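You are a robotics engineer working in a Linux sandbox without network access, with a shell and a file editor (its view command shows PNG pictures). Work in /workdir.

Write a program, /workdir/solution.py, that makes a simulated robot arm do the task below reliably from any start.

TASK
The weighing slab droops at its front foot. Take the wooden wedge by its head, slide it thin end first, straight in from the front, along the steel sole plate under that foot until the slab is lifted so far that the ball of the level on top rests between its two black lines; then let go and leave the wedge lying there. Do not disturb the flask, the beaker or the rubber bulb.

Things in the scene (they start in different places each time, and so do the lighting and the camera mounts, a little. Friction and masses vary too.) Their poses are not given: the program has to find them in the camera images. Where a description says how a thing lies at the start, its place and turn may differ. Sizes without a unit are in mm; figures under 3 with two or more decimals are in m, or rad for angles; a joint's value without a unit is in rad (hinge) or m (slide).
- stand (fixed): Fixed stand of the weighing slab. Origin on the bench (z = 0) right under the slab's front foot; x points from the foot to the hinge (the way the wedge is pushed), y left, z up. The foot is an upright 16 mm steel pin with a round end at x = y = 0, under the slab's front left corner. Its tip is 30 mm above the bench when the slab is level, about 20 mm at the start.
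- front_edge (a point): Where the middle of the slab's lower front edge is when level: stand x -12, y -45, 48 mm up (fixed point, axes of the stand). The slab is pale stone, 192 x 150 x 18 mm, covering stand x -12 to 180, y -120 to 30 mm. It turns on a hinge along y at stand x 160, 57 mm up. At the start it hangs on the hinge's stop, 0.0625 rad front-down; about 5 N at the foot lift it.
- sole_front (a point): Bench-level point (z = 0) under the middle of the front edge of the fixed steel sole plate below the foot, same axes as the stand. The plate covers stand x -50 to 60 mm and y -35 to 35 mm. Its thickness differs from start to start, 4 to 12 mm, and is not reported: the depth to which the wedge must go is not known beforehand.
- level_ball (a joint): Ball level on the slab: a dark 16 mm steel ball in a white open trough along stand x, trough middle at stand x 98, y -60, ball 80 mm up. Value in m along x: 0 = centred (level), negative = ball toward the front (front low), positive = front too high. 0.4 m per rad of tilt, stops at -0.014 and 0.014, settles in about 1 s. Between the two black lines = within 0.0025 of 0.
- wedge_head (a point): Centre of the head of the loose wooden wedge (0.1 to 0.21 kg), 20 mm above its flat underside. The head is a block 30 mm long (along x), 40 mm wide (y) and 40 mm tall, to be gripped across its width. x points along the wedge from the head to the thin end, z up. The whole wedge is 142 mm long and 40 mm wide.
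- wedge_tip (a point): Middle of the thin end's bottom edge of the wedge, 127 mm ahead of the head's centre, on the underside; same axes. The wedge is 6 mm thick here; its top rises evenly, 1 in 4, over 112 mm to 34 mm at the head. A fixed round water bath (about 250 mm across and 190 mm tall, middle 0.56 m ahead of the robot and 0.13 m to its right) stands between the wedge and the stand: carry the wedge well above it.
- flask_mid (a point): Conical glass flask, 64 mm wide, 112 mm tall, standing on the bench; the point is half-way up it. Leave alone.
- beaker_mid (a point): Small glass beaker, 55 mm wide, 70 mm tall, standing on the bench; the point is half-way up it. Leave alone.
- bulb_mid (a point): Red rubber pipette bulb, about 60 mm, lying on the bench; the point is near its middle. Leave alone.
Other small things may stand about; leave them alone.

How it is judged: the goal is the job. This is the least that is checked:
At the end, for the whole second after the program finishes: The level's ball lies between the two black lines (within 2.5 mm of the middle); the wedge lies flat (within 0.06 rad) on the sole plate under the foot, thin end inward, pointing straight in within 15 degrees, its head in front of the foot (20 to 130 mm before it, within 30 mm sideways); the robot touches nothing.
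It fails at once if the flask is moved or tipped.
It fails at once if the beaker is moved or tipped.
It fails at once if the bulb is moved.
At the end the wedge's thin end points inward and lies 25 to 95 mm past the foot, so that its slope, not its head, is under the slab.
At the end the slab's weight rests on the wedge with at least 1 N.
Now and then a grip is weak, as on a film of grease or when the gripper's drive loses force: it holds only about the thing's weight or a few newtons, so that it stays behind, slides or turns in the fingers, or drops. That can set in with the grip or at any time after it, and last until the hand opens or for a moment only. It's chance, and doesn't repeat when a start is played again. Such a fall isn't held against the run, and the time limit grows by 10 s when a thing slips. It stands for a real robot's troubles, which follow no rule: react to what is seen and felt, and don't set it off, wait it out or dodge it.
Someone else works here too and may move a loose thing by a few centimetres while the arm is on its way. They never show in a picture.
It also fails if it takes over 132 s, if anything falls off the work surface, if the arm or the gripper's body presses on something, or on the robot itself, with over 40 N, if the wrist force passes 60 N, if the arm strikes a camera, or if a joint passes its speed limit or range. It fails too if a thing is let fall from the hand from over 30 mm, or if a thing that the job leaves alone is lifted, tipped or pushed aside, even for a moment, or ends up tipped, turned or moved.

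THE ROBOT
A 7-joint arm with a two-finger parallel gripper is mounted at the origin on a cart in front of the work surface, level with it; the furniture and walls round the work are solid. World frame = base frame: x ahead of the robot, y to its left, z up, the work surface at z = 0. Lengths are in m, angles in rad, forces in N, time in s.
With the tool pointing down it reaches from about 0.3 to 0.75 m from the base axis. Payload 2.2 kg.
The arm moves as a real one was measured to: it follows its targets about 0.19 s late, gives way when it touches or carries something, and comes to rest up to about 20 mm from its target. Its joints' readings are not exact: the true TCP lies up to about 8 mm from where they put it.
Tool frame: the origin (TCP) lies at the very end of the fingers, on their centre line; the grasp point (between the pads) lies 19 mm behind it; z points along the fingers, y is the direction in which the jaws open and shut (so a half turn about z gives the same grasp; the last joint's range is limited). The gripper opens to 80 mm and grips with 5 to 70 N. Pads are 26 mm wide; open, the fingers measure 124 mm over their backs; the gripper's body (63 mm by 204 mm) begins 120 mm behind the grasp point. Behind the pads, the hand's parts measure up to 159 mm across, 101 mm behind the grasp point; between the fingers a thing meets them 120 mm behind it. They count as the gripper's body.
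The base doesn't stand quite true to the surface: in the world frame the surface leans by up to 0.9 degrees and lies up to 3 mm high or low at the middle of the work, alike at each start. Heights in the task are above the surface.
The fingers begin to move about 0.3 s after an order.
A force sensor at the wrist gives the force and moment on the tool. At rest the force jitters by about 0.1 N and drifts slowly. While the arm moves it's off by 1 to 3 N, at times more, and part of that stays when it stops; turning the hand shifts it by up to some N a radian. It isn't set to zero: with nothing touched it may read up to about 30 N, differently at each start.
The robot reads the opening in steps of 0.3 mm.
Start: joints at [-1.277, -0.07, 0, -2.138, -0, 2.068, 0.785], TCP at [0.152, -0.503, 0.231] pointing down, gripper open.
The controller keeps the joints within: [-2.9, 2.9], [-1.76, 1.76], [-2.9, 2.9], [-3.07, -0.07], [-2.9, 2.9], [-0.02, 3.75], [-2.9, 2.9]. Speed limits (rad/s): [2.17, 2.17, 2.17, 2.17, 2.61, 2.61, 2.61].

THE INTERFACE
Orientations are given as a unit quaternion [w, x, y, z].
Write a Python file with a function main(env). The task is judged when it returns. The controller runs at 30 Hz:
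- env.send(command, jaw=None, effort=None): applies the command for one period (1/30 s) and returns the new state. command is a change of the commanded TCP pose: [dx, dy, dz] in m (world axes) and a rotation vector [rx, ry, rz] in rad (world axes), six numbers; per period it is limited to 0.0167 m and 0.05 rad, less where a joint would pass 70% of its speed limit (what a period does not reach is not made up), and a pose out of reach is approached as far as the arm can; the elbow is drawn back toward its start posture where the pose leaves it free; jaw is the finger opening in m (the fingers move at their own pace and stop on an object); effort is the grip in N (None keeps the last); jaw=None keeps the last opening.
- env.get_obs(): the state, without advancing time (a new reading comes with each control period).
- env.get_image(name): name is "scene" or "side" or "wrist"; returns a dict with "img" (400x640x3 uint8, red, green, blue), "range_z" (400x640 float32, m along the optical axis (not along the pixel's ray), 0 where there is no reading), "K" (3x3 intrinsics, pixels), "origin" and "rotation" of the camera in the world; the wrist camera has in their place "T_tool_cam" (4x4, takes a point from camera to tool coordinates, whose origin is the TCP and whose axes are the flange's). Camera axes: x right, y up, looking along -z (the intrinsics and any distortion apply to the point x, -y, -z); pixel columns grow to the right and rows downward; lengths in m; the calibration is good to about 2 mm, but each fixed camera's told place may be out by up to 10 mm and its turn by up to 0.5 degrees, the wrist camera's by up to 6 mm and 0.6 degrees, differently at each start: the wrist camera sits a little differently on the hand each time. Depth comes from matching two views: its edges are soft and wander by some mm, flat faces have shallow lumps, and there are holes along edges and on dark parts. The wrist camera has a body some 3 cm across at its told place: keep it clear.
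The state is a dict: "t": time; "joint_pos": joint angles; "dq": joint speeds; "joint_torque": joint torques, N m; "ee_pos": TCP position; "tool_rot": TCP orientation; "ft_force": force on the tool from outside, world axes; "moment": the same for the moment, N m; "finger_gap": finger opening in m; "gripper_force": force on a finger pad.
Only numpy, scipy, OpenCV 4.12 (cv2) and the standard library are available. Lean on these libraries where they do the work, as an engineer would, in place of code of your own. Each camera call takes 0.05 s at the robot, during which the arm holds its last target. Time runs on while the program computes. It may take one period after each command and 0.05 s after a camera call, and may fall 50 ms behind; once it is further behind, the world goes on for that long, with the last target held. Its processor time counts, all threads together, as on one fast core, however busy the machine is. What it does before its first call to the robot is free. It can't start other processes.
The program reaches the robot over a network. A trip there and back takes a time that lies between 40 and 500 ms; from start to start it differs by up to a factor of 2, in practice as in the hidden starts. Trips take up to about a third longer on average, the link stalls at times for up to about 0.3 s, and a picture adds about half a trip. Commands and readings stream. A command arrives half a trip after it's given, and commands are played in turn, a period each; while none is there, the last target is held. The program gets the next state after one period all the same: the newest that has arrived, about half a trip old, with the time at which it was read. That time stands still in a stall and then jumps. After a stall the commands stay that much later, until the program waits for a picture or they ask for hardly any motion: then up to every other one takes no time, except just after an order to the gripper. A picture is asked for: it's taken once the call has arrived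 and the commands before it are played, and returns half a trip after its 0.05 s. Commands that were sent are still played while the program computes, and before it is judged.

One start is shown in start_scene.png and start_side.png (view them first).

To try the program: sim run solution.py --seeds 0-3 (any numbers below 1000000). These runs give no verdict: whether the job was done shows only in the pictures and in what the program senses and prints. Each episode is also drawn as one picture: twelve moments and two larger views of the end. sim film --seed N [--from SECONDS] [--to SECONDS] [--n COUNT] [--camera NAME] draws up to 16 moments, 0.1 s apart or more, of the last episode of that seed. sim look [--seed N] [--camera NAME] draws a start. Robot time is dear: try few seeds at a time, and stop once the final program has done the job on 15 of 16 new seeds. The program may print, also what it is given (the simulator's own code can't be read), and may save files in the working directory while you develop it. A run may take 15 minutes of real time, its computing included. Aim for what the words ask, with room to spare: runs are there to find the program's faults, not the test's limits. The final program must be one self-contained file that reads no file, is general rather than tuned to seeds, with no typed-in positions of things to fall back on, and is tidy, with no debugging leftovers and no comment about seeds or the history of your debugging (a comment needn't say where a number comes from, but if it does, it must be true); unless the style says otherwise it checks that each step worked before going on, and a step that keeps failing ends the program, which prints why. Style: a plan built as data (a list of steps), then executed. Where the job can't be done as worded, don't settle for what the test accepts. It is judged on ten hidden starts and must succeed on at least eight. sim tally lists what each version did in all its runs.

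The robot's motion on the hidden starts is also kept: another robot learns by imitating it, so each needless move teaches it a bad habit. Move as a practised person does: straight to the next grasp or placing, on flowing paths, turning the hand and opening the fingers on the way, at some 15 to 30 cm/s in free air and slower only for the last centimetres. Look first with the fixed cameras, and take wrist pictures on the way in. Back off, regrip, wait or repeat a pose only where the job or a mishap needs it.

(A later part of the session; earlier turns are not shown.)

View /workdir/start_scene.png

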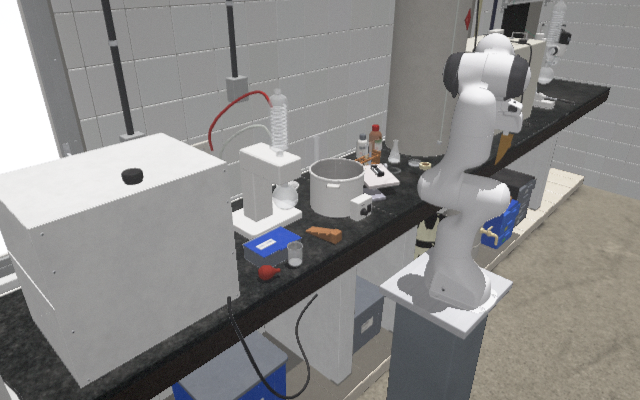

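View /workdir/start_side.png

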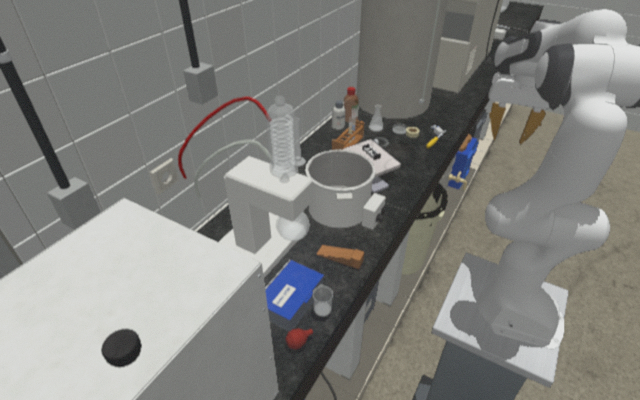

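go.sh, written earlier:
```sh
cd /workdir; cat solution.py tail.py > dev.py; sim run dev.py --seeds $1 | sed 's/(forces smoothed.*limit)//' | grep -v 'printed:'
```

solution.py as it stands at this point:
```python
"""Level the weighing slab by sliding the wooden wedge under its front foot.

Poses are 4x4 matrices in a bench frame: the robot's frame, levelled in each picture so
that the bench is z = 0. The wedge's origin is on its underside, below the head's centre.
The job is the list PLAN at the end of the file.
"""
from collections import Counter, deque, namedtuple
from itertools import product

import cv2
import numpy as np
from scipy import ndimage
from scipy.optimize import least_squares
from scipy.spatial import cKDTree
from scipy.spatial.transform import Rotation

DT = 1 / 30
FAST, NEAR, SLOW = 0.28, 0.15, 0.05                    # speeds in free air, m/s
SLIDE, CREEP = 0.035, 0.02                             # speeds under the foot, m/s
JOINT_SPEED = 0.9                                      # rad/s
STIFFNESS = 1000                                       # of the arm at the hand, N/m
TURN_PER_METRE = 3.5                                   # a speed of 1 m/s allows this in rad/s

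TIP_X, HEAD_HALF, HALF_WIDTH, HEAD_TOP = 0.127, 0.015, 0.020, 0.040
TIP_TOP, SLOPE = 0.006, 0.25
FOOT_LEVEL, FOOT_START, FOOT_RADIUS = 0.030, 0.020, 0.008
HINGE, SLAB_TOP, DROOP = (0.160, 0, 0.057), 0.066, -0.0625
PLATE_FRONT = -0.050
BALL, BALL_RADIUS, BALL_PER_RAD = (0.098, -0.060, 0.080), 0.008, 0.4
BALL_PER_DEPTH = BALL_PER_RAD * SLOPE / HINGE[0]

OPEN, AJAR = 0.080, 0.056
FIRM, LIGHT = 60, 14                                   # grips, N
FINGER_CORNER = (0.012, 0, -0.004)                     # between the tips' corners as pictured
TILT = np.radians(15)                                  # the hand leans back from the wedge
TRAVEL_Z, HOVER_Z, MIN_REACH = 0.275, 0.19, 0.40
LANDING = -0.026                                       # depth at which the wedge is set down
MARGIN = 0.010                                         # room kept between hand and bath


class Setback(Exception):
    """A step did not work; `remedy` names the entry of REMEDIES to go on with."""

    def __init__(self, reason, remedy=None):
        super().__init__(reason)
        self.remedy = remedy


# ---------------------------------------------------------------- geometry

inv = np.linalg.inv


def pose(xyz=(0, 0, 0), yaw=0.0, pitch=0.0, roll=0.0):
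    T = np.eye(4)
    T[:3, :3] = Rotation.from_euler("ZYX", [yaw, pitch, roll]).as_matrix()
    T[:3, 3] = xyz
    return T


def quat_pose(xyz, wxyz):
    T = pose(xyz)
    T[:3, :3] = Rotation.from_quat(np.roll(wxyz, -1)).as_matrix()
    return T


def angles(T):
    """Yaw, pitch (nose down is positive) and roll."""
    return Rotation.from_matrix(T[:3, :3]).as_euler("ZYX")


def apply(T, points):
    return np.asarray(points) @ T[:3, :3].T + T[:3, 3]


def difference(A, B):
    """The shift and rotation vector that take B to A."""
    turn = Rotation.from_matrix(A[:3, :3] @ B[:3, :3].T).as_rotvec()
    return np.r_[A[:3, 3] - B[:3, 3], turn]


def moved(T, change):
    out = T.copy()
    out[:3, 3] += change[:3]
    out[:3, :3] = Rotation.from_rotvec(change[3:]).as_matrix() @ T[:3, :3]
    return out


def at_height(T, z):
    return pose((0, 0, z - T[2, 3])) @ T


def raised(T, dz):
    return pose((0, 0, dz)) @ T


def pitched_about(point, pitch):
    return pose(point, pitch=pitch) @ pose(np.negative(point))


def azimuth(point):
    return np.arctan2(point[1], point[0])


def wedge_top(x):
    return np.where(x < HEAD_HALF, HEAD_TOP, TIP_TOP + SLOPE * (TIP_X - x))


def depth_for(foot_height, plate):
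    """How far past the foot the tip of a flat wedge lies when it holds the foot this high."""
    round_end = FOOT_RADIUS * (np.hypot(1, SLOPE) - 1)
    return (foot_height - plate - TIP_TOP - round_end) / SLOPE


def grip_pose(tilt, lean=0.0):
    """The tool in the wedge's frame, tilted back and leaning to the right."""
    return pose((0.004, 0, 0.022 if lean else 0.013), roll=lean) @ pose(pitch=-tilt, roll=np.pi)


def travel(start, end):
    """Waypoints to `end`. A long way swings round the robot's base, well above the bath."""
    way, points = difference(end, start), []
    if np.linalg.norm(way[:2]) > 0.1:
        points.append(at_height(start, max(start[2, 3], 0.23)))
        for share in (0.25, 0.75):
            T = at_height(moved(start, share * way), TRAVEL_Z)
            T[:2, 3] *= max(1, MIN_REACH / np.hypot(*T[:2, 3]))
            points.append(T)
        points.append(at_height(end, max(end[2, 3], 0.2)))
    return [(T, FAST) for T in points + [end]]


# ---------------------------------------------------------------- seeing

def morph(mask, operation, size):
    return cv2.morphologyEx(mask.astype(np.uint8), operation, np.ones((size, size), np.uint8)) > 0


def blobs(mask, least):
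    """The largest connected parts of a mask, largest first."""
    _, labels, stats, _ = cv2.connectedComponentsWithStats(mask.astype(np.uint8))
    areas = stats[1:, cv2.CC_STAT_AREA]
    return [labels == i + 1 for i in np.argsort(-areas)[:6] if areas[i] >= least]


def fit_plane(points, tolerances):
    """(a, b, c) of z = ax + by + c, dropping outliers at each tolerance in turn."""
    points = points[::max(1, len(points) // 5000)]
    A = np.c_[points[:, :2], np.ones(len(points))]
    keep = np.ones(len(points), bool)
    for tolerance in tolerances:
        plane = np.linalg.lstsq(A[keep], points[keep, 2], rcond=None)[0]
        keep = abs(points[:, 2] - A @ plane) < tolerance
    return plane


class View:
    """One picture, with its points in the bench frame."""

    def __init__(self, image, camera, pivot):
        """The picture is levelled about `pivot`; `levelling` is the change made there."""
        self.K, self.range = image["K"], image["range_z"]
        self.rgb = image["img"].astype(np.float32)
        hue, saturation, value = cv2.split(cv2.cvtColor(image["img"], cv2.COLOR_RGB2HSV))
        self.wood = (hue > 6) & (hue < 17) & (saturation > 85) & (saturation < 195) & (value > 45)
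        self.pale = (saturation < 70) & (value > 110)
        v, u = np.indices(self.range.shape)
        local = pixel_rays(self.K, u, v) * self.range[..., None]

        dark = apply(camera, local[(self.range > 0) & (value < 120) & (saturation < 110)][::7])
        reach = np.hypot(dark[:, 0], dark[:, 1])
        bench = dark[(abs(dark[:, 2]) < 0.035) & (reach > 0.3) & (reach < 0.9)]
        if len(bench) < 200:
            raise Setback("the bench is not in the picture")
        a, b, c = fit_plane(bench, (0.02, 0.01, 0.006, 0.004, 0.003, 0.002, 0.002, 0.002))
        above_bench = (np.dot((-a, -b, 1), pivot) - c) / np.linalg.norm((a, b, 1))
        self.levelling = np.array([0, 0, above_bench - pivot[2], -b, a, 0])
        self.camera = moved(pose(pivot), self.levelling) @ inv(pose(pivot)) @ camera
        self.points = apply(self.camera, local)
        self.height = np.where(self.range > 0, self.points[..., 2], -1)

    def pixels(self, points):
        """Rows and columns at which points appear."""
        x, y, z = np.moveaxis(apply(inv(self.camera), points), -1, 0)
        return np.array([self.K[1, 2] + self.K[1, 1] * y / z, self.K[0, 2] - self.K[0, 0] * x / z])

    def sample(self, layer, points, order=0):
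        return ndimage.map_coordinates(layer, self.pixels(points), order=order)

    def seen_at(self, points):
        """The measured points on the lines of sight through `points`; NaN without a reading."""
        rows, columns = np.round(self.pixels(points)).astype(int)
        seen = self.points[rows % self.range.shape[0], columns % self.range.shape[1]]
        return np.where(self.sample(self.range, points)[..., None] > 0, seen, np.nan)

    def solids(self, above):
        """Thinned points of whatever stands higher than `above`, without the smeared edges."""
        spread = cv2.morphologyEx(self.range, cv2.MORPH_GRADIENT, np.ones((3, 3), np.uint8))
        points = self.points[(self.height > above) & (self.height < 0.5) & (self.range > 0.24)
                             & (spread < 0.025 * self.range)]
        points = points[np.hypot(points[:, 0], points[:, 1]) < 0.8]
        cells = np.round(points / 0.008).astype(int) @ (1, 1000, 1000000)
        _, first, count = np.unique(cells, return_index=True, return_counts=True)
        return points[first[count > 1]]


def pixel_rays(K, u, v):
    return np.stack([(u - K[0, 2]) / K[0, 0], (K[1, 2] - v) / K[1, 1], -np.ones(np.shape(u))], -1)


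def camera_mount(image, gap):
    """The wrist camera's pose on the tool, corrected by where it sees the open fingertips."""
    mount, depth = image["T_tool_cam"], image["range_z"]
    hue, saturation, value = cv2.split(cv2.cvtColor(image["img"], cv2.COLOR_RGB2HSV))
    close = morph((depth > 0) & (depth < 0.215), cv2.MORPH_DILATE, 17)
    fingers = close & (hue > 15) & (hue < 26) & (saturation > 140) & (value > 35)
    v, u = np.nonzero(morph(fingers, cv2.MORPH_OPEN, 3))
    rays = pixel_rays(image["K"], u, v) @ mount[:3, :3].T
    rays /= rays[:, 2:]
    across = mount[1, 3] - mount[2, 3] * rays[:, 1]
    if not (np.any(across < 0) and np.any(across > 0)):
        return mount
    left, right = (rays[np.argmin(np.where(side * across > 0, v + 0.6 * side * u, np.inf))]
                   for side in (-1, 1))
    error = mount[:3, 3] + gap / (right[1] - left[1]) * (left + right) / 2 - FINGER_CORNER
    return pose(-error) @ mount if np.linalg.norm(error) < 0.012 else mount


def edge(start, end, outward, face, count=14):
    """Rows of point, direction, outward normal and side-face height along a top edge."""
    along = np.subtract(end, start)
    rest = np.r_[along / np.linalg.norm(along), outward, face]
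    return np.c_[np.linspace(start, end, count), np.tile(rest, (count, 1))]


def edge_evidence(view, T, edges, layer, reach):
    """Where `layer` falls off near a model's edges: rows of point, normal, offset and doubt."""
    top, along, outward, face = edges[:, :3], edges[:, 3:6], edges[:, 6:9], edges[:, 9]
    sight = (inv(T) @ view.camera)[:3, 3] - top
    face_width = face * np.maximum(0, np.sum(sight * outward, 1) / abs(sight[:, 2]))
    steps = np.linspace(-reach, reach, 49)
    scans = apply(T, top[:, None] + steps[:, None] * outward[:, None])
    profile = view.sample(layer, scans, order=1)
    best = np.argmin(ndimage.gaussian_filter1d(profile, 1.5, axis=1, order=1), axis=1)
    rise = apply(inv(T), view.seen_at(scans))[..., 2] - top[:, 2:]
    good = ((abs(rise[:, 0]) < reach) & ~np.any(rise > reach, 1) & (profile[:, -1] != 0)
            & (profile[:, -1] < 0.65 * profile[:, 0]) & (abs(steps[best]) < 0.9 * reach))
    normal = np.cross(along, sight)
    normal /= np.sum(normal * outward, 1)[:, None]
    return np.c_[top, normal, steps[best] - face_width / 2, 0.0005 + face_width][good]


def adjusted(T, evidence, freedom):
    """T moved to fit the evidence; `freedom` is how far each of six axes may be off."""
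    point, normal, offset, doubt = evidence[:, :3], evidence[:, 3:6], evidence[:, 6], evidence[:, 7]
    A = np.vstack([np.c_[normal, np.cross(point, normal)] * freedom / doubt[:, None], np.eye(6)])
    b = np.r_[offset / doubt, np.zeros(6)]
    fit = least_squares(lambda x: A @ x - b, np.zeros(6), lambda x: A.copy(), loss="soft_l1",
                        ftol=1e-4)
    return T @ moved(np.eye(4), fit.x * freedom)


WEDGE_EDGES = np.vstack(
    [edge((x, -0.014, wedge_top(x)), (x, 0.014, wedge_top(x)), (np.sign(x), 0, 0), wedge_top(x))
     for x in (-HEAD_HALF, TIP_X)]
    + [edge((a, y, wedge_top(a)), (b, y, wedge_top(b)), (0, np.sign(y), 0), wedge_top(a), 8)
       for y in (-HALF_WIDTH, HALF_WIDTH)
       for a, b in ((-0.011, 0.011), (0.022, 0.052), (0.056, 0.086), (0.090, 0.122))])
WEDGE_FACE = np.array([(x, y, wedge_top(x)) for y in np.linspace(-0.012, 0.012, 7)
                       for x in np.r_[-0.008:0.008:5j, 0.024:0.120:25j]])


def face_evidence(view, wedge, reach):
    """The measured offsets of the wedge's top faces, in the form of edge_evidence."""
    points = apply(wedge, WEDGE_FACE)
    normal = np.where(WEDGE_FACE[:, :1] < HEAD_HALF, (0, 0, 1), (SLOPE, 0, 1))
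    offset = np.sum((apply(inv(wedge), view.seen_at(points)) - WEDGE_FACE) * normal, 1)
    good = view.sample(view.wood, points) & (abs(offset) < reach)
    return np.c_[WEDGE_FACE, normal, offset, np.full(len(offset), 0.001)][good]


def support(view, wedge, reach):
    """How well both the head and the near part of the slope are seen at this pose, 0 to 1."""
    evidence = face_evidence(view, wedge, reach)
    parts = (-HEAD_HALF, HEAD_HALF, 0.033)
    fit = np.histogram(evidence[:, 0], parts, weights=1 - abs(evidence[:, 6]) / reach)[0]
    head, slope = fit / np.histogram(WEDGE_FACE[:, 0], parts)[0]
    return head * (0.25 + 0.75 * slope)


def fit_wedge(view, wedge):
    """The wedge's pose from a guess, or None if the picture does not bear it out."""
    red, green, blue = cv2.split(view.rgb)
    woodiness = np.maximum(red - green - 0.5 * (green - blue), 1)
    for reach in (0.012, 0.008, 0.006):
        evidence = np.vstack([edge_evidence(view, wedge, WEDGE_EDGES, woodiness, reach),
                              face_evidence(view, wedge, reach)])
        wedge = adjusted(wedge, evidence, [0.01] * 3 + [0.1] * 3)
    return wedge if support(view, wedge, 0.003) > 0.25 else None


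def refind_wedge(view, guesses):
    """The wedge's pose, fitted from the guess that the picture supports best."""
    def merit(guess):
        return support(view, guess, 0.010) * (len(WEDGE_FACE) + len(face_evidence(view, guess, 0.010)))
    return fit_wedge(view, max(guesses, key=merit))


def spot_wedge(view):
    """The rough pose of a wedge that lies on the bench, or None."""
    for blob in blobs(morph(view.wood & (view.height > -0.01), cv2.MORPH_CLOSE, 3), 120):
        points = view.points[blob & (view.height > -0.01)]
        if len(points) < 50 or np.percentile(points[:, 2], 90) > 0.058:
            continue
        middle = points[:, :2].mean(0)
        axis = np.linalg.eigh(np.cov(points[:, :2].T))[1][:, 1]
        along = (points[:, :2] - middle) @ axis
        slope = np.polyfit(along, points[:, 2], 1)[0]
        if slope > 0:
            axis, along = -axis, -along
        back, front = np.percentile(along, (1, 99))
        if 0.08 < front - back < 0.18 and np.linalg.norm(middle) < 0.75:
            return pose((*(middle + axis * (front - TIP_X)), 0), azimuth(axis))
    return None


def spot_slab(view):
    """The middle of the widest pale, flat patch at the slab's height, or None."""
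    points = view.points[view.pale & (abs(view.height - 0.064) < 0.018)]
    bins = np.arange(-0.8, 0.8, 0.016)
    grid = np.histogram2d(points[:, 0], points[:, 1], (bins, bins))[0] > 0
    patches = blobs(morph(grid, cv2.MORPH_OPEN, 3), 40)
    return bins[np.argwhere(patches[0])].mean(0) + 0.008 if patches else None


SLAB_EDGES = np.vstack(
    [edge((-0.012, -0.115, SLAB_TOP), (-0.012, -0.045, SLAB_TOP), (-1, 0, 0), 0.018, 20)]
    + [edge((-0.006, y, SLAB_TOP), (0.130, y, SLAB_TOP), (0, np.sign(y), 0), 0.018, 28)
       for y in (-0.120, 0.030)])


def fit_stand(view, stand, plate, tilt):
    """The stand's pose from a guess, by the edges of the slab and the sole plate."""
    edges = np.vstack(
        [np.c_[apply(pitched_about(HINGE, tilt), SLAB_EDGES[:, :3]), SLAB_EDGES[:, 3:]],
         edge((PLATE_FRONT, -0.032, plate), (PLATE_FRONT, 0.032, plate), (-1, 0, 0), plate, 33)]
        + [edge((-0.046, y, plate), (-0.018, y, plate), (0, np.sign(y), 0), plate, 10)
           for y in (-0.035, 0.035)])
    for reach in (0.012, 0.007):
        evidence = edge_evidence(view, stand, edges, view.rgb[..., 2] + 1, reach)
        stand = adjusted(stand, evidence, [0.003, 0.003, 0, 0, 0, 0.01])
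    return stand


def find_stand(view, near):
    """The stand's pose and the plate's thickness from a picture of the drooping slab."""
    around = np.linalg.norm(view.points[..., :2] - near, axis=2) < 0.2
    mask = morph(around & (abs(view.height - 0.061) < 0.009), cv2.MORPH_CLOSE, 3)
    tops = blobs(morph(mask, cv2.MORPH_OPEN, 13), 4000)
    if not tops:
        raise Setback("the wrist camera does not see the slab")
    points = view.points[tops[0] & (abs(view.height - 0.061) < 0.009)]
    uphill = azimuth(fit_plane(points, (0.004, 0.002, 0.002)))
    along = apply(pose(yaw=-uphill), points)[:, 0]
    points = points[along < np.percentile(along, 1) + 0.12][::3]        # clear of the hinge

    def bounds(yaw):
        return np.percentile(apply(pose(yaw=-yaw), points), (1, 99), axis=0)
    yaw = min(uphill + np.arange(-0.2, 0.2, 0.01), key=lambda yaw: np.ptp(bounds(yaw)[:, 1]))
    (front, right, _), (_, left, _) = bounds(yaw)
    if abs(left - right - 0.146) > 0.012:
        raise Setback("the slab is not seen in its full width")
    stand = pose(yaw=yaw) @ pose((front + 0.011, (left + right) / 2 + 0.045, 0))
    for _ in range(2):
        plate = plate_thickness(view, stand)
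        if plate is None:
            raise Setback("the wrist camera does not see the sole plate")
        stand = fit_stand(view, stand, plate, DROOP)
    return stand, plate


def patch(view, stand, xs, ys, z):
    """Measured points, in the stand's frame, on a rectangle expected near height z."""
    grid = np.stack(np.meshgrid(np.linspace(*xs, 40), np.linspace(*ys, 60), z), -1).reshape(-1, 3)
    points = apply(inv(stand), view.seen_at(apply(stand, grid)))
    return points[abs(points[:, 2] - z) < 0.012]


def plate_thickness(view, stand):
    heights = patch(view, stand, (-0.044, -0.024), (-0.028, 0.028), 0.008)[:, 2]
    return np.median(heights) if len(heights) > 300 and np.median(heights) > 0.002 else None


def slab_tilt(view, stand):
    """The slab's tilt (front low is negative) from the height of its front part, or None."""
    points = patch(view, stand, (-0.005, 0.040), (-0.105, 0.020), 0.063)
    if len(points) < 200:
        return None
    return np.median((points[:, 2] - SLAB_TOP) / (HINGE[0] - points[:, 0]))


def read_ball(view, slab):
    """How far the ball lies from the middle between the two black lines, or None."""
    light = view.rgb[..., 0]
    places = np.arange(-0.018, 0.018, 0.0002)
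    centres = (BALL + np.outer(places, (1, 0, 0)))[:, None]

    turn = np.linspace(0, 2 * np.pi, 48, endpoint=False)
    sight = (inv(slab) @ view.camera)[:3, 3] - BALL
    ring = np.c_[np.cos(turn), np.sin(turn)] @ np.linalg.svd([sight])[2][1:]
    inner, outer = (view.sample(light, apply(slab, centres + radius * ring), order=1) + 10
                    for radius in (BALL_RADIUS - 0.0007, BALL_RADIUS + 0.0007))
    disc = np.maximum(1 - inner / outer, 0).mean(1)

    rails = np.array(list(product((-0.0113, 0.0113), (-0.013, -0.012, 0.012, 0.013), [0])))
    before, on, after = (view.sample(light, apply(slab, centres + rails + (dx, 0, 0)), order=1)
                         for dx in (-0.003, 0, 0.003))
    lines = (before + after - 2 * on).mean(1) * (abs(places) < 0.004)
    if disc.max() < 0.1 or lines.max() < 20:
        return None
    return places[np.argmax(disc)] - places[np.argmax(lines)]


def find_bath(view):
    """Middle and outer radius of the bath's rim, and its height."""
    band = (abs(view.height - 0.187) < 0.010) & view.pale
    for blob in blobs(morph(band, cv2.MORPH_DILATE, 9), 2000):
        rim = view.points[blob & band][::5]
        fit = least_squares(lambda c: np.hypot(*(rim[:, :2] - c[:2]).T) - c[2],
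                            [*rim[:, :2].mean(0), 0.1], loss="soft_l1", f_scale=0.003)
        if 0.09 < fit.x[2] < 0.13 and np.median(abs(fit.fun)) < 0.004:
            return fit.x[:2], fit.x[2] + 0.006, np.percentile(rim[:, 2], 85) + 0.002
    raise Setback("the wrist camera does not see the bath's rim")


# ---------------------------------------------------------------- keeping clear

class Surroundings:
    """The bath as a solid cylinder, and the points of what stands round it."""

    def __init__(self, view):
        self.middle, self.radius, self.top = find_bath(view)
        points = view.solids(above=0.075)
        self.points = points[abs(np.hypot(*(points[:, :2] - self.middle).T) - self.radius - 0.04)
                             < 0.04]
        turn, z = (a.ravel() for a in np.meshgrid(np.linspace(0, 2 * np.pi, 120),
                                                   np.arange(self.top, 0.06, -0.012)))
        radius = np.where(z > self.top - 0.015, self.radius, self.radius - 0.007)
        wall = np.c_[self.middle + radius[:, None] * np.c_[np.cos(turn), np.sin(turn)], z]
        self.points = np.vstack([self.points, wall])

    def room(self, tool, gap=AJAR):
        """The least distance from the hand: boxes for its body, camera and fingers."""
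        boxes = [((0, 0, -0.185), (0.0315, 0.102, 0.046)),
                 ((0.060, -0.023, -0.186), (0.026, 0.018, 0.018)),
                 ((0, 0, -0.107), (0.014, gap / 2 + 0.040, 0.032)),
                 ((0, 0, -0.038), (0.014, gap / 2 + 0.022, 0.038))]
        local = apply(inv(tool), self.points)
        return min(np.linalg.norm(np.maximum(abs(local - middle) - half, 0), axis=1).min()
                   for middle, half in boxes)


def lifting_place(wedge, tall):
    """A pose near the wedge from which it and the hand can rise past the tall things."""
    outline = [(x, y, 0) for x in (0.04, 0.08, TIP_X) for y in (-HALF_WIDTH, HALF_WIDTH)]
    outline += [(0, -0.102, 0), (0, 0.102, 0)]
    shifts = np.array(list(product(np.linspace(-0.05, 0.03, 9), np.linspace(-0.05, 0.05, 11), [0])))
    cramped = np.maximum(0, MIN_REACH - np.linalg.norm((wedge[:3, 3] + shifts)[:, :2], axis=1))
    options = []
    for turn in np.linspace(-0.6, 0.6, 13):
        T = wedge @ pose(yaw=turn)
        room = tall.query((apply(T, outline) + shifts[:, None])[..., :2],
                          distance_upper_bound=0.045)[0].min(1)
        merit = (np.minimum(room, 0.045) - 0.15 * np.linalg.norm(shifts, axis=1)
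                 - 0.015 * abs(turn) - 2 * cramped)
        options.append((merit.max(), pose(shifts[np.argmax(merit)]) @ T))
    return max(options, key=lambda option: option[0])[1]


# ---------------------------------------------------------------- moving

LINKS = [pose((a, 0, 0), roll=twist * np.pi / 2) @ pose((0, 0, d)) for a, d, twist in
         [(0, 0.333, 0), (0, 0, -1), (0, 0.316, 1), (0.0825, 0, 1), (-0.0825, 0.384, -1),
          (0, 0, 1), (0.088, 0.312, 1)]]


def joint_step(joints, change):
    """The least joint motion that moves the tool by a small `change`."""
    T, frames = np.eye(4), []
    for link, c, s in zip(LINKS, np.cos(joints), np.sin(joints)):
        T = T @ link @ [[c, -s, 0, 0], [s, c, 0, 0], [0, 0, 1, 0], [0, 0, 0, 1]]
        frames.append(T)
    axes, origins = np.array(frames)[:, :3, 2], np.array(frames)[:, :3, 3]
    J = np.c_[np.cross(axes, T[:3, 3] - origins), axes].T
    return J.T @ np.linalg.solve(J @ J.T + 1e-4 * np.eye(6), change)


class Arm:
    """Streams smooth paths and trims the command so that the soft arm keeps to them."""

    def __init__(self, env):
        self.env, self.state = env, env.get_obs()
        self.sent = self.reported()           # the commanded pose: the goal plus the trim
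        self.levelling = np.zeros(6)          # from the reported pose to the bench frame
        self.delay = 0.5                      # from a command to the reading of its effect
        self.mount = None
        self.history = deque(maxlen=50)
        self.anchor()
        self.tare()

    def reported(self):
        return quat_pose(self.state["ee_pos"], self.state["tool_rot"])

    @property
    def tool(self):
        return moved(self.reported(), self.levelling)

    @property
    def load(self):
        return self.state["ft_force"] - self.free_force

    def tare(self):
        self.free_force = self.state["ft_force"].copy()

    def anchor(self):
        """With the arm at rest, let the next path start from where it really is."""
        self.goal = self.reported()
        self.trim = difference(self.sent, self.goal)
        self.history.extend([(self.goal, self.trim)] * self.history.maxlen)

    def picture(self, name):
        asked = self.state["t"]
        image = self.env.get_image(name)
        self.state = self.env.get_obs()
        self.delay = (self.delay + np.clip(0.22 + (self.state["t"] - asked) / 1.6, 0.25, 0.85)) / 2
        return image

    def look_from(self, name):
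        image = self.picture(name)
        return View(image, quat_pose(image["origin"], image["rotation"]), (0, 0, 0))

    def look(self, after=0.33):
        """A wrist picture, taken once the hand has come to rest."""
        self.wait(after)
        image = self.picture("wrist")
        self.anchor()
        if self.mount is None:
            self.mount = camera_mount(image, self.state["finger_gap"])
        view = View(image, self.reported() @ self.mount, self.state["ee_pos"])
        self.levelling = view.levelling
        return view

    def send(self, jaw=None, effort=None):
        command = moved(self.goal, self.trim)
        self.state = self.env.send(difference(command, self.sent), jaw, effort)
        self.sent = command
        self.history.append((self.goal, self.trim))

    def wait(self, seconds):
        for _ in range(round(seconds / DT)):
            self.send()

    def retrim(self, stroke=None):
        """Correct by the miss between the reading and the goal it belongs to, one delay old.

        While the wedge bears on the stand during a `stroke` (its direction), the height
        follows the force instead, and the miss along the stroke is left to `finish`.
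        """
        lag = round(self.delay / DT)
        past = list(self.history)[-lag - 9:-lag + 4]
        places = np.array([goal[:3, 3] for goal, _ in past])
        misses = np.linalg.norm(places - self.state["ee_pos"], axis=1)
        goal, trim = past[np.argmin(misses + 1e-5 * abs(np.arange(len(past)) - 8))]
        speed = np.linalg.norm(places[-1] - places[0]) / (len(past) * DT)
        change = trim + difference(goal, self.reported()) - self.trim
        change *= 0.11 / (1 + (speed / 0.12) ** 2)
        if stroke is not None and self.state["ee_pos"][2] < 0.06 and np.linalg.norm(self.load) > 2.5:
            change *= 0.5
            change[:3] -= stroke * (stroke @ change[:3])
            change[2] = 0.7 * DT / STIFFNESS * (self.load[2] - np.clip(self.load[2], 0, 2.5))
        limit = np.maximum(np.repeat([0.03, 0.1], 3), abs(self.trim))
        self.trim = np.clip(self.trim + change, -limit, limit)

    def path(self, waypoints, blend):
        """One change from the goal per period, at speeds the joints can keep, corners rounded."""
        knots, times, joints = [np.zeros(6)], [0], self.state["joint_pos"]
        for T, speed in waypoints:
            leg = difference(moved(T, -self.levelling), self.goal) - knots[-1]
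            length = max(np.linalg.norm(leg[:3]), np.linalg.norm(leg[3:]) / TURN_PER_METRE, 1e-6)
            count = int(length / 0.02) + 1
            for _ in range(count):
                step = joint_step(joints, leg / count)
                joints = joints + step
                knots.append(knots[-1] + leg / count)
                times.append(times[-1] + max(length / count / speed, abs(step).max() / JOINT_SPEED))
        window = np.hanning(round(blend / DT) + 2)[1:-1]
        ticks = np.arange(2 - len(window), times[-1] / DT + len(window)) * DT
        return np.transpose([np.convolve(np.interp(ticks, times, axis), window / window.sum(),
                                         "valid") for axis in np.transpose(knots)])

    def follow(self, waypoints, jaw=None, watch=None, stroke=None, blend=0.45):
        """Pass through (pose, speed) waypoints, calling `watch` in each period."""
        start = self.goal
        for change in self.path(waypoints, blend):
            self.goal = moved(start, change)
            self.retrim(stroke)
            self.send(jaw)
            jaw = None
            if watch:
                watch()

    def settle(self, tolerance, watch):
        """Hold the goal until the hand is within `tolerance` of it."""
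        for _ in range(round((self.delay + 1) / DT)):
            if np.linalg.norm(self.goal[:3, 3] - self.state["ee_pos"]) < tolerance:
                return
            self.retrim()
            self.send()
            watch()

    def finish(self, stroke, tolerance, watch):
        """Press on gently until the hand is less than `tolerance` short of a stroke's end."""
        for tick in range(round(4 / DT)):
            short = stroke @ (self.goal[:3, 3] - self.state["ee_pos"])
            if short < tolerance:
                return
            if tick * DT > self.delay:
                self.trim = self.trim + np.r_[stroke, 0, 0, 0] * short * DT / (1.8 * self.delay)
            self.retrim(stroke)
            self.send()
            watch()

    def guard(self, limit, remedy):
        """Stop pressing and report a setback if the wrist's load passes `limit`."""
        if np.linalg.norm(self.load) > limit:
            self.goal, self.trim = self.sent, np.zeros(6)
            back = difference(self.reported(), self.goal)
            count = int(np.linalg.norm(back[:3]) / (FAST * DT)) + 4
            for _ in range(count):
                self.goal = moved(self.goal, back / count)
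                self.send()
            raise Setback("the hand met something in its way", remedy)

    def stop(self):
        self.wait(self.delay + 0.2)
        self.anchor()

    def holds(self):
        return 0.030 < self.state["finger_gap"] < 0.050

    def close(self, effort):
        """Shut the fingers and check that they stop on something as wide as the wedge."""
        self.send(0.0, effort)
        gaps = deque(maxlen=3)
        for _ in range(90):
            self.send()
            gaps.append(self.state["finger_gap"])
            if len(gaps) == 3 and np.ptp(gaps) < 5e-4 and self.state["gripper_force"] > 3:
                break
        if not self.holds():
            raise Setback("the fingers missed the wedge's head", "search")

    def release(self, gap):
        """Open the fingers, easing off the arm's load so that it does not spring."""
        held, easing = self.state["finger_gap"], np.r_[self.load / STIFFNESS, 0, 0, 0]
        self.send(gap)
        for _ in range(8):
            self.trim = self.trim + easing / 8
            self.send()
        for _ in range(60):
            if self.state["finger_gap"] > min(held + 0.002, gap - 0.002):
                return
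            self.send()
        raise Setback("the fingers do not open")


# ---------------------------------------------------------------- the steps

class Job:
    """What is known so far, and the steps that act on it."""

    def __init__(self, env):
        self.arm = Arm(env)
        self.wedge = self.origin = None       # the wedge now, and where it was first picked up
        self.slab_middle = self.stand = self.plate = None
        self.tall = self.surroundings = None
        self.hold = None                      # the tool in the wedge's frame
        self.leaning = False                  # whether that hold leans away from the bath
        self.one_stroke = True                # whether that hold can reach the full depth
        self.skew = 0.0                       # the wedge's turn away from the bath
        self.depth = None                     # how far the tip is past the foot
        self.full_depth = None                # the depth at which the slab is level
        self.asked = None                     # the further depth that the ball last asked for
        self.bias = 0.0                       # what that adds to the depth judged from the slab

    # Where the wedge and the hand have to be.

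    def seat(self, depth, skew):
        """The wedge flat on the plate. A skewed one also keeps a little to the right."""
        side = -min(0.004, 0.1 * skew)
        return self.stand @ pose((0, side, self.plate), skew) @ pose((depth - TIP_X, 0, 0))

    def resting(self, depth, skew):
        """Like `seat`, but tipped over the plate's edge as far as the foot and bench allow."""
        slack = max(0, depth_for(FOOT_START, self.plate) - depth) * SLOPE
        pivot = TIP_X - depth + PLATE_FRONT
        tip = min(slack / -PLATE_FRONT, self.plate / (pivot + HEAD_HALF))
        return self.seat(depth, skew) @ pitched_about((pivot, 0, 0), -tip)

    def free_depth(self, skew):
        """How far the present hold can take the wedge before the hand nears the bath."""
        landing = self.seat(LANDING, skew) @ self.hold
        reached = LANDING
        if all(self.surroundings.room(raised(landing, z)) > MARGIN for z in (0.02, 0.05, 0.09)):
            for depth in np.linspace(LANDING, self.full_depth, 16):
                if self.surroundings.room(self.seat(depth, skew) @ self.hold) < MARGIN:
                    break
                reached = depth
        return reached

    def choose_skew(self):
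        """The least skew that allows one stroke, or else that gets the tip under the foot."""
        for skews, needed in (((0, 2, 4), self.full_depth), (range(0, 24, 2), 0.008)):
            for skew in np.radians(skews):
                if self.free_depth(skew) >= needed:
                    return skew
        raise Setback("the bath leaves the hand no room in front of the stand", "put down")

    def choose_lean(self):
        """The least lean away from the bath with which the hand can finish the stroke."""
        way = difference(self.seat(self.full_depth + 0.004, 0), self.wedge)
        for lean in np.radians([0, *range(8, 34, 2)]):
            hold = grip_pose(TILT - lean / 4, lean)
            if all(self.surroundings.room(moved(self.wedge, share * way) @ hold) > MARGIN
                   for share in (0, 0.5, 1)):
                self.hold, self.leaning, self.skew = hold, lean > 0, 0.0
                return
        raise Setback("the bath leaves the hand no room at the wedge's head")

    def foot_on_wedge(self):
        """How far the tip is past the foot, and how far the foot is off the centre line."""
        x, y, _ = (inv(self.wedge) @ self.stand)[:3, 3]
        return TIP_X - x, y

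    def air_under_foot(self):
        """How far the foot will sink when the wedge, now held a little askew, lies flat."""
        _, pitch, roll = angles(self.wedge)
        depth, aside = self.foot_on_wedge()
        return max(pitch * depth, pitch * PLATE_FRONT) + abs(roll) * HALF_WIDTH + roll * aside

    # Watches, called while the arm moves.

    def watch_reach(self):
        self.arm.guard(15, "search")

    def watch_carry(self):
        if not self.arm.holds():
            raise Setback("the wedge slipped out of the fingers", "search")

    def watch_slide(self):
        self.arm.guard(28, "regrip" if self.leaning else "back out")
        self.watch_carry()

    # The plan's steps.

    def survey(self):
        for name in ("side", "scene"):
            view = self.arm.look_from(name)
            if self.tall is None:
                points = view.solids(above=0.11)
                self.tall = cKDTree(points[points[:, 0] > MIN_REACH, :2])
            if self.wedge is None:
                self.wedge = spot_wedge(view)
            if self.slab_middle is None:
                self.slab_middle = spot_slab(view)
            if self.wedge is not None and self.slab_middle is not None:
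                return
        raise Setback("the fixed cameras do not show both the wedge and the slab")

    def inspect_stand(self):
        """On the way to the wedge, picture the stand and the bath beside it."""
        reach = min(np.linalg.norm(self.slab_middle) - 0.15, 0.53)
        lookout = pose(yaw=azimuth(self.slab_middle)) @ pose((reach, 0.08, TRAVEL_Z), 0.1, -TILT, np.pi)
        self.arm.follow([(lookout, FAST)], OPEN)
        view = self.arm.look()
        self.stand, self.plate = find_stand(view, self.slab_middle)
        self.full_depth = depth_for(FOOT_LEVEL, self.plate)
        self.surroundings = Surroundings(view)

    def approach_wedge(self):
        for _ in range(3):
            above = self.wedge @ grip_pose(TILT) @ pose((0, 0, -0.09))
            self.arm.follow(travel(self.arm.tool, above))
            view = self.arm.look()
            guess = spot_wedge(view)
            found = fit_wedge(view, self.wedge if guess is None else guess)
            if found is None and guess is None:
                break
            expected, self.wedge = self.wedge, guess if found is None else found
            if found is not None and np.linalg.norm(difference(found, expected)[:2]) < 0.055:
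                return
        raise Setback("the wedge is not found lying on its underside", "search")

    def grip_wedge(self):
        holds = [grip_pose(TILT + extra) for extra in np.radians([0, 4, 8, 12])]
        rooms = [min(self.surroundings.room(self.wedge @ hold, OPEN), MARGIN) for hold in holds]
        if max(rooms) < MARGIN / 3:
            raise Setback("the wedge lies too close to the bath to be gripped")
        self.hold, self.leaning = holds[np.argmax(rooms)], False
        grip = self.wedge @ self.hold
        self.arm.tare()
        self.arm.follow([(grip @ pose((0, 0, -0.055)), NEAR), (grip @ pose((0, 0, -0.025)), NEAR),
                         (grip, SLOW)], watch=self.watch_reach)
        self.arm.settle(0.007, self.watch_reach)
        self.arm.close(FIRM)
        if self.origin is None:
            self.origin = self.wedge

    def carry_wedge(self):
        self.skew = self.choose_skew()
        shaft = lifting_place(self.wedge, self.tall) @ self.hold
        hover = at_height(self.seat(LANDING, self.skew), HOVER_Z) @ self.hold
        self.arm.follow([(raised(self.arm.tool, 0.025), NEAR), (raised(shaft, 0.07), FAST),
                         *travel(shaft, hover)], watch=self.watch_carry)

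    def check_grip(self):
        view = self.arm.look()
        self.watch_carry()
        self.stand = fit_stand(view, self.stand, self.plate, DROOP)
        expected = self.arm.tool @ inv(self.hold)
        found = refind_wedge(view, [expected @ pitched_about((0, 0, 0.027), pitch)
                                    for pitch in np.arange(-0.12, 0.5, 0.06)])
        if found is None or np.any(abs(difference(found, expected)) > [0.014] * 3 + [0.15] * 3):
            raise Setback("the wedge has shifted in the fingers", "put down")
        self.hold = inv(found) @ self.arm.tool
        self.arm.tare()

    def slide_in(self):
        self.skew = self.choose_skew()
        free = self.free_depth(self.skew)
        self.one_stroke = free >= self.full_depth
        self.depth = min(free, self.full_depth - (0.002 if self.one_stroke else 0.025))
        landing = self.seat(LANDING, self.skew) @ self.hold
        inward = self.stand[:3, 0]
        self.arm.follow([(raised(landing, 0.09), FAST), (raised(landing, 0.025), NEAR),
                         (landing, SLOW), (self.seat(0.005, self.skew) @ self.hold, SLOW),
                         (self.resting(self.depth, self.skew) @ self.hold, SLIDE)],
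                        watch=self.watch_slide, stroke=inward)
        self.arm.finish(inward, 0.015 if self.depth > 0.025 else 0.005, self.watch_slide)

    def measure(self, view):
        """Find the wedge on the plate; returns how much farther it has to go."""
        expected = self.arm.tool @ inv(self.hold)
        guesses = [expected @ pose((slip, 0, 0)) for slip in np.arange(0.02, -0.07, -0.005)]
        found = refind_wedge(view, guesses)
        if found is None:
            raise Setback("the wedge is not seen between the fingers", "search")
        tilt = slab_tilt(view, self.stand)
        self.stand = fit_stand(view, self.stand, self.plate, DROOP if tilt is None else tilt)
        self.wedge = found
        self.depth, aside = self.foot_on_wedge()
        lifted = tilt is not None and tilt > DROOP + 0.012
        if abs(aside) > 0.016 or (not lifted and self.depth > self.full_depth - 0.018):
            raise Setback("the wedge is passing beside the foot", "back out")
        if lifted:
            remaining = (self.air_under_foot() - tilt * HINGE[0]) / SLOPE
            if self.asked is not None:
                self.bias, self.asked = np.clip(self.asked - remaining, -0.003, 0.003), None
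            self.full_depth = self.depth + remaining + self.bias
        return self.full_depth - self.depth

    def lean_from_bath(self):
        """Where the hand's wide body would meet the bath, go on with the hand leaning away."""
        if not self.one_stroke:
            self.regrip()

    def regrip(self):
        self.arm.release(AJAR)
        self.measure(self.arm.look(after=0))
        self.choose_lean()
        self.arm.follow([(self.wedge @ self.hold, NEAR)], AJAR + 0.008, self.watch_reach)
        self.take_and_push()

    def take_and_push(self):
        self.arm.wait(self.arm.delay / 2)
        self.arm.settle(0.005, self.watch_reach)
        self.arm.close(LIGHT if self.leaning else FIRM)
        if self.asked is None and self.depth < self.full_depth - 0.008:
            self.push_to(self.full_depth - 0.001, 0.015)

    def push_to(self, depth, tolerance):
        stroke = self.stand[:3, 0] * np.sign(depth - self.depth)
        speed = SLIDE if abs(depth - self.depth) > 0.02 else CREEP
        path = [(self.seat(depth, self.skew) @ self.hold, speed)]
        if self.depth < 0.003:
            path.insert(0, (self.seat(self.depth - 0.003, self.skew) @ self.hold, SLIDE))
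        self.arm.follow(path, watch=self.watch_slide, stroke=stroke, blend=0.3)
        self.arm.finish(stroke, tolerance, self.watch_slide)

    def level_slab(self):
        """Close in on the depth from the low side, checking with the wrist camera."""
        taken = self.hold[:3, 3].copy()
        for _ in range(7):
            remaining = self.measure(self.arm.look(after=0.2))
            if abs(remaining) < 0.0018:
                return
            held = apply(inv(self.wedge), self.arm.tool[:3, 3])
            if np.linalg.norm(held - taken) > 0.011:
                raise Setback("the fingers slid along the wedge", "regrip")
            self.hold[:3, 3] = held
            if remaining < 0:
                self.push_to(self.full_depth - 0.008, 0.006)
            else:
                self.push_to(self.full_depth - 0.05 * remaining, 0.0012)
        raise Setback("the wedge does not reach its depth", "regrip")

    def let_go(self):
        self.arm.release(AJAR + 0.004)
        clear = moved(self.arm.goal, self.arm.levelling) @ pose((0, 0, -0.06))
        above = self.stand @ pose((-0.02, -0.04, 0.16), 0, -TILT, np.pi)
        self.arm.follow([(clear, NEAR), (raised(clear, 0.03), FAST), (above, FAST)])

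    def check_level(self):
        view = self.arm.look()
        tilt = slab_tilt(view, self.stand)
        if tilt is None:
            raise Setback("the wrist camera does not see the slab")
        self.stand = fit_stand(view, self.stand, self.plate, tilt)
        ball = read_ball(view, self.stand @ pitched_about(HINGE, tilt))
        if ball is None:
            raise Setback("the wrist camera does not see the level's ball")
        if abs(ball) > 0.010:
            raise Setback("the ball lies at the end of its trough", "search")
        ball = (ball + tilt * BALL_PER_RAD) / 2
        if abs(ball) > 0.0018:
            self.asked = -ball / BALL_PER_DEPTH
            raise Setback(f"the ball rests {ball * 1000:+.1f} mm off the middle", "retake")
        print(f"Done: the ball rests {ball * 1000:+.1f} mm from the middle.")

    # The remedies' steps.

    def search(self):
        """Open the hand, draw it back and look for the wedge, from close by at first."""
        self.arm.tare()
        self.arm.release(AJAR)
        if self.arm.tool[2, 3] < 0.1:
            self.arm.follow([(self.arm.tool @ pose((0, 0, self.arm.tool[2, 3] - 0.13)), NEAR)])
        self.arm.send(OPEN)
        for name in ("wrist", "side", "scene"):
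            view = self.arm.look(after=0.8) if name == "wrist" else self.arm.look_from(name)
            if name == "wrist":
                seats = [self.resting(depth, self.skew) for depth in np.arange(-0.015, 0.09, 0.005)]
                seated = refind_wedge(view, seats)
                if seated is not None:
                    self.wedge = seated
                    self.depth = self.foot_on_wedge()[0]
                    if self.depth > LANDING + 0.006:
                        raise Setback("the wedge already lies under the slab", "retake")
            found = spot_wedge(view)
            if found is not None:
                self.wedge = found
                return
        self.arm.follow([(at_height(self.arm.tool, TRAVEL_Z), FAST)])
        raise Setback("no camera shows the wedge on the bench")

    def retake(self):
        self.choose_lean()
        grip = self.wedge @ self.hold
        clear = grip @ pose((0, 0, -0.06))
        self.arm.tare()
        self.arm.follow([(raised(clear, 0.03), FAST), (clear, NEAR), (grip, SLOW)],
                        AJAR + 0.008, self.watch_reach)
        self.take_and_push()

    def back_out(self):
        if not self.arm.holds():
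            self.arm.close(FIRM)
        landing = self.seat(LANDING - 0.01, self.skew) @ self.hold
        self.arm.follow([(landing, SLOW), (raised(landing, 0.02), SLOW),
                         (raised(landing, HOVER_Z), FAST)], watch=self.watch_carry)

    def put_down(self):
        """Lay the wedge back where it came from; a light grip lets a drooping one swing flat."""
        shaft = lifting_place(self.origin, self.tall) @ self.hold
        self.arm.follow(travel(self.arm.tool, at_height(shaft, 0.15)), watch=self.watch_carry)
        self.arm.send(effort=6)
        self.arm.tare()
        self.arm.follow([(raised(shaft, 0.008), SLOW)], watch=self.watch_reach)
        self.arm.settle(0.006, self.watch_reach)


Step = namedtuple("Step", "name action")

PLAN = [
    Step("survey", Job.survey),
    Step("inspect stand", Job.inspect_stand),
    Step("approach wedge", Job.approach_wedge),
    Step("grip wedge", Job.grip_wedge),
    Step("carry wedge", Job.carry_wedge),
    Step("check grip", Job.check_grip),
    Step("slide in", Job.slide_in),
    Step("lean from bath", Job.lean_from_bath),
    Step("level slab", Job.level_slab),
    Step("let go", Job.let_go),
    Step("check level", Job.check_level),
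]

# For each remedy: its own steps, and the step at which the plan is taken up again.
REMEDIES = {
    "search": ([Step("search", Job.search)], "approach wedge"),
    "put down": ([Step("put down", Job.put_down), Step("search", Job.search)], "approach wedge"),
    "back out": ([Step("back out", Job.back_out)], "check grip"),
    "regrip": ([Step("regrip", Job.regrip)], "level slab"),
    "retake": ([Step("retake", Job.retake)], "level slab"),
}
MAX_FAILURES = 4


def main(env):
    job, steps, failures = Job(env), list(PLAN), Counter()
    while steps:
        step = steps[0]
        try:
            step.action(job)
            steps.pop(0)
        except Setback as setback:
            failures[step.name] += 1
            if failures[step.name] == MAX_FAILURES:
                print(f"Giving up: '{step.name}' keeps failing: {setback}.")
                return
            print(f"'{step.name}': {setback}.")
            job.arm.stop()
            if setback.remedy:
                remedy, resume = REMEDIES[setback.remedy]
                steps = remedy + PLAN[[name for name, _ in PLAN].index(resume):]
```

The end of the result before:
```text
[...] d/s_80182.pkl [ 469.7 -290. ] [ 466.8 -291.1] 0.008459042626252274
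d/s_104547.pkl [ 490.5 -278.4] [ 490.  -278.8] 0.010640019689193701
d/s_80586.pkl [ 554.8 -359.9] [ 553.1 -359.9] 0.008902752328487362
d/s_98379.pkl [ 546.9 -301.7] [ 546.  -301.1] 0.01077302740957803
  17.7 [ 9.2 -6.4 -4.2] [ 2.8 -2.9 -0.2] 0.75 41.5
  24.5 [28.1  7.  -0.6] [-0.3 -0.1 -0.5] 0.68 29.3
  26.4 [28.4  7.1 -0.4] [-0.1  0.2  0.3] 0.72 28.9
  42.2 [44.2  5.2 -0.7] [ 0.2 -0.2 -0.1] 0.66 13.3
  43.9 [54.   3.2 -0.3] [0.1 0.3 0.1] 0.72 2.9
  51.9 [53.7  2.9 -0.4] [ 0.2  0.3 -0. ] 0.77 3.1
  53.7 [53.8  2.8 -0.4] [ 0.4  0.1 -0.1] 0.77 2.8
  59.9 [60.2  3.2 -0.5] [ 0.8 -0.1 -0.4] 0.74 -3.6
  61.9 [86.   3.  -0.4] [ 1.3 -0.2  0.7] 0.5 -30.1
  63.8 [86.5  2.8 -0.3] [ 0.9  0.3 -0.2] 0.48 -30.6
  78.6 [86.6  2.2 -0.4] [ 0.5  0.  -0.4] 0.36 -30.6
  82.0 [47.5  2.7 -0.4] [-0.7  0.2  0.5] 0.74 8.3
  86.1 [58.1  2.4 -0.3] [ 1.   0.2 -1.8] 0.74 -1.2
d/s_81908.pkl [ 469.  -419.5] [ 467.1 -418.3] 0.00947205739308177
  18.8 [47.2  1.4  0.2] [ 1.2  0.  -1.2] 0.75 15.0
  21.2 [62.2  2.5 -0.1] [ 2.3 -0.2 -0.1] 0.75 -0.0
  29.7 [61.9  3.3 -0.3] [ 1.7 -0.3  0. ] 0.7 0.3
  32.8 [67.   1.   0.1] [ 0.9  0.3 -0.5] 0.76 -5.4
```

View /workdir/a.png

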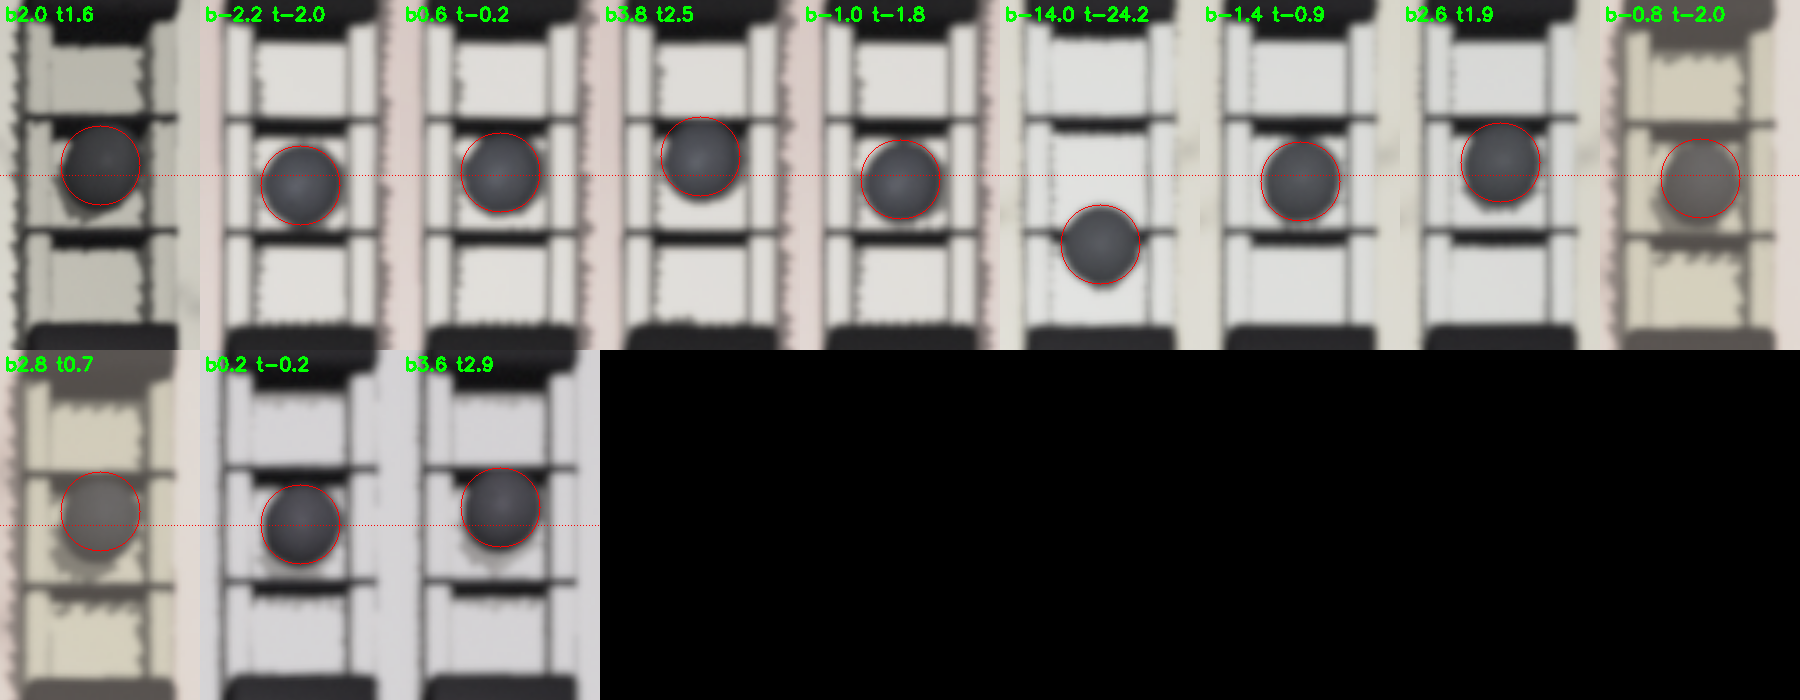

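```bash
cd /workdir; sed -i 's|ball = (ball + tilt \* BALL_PER_RAD) / 2|ball = (ball + 2 * tilt * BALL_PER_RAD) / 3|' solution.py; mkdir -p old; mv d/s_* old/; sh go.sh 0,1,11,13
```

```text
seed 0: ran (37.48 s, 0.09 s of it while the program computed)
  peaks : {'wrist_N': 6.76, 'joint_speed': 0.37}
    3.6 inspect stand [ 557.3 -356.9] -43 t 8.8 delay 0.64
    6.9 approach wedge [447.   78.8  -0.2] [20.6 -0.2 -0.7]
    15.0 check grip hold [ 4.   0.5 17.7] [  0.7 -15.4  -1.3]
    18.4 slide in skew 16 depth 14/60
       meas 20.0 rem 51.2 tiltrem 39.7 d 8.5 footy 7.2 dz -4.3 ypr [13.7 -3.6 -1.2] F [0.2 0.4 1.5] gap 56.1
    26.6 lean from bath hold [ 4.  0. 22.] [ -2.8 -11.2  14.3]
       meas 27.8 rem 15.8 tiltrem 14.5 d 46.2 footy -3.8 dz 0.2 ypr [1.5 0.1 0.8] F [-4.3  1.   2.6] gap 40.6
       meas 32.4 rem -0.4 tiltrem -1.1 d 61.0 footy -0.2 dz -0.2 ypr [-1.1 -0.1  0.2] F [-4.6  1.8  3. ] gap 40.6
    Done: the ball rests +0.7 mm from the middle.
    35.9 check level 
    log 80586 room 0.006 at 30.1 q4 -2.86 q5 0.61 q6 3.09 q7 1.26
seed 1: ran (30.71 s, 0.14 s of it while the program computed)
  peaks : {'wrist_N': 6.3, 'joint_speed': 0.46}
    3.1 inspect stand [ 547.2 -299.4] -21 t 10.4 delay 0.51
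    6.1 approach wedge [412.8  98.7  -0.1] [-6.7  0.2 -0.4]
    13.1 check grip hold [ 4.8  0.2 16.3] [  0.5 -14.9  -0.6]
    16.6 slide in skew 2 depth 11/53
       meas 17.7 rem 45.1 tiltrem 41.0 d 8.2 footy 5.2 dz -2.6 ypr [ 1.1 -2.  -0. ] F [-0.2  0.   1.4] gap 56.1
    22.4 lean from bath hold [ 4.  0. 22.] [ -2.8 -11.2  14.3]
       meas 23.1 rem 13.2 tiltrem 10.9 d 42.6 footy -6.4 dz 0.3 ypr [ 3.5 -0.   2.2] F [-4.4  0.1  2.7] gap 40.6
       meas 26.4 rem 0.9 tiltrem -1.4 d 55.0 footy -3.6 dz 0.2 ypr [0.3 0.  1.9] F [-4.2  0.5  2.1] gap 40.6
    Done: the ball rests +0.1 mm from the middle.
    29.2 check level 
    log 98379 room 0.010 at 18.4 q4 -2.90 q5 0.80 q6 3.02 q7 1.84
seed 11: ran (35.08 s, 0.19 s of it while the program computed)
  peaks : {'wrist_N': 8.73, 'joint_speed': 0.7}
    3.3 inspect stand [ 481.1 -289.3] -43 t 4.7 delay 0.56
    6.4 approach wedge [434.1  47.   -0. ] [10.1 -0.2 -0.7]
    13.4 check grip hold [ 5.1  0.  17.3] [  0.2 -15.3  -0.4]
    16.2 slide in skew 4 depth 8/76
       meas 17.8 rem 66.9 tiltrem 38.6 d 9.4 footy 8.7 dz -3.8 ypr [ 2.5 -3.3 -0.7] F [ 0.1 -0.1  1.4] gap 56.1
    25.2 lean from bath hold [ 4.  0. 22.] [ -2.8 -11.2  14.3]
       meas 26.1 rem 7.0 tiltrem 3.5 d 69.7 footy -1.6 dz 0.7 ypr [ 1.5 -0.4  1.7] F [-4.2 -1.7  5.9] gap 41.6
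       meas 30.3 rem -1.7 tiltrem -3.9 d 78.0 footy -3.7 dz 0.8 ypr [ 2.4 -0.4  0.6] F [-4.1 -0.5  3.2] gap 41.6
    Done: the ball rests +0.6 mm from the middle.
    33.5 check level 
    log 87310 room 0.009 at 29.6 q4 -2.91 q5 1.18 q6 3.18 q7 1.96
seed 13: ran (33.52 s, 0.15 s of it while the program computed)
  peaks : {'wrist_N': 6.03, 'joint_speed': 0.47}; upsets: ['wedge was moved 32 mm at 5.2 s']
    3.3 inspect stand [ 544.8 -307.2] -37 t 8.9 delay 0.57
    6.5 approach wedge [434.4  38.   -0.2] [-20.3  -0.2  -0.3]
    14.2 check grip hold [ 6.4  0.8 16.3] [ -0.  -15.5  -0.5]
    17.2 slide in skew 16 depth 8/60
       meas 18.7 rem 55.3 tiltrem 40.1 d 4.3 footy 8.8 dz -5.9 ypr [14.1 -4.9 -1.1] F [-0.2  0.   2. ] gap 56.1
    24.7 lean from bath hold [ 4.  0. 22.] [-3.6 -8.8 22.3]
       meas 25.7 rem 13.1 tiltrem 11.9 d 48.8 footy -9.4 dz 0.0 ypr [3.5 0.1 0.9] F [-4.   0.1  2.6] gap 42.8
       meas 28.3 rem 0.8 tiltrem -0.5 d 59.3 footy -1.9 dz -0.0 ypr [0.4 0.2 0.5] F [-4.1  1.   2.8] gap 42.8
    Done: the ball rests +0.2 mm from the middle.
    31.9 check level 
    log 107704 room 0.015 at 29.4 q4 -2.84 q5 0.92 q6 3.15 q7 2.05
seed 0 drawn, picture: /workdir/pics/film_36_0.png
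seed 1 drawn, picture: /workdir/pics/film_36_1.png
seed 11 drawn, picture: /workdir/pics/film_36_11.png
seed 13 drawn, picture: /workdir/pics/film_36_13.png
4 run
```

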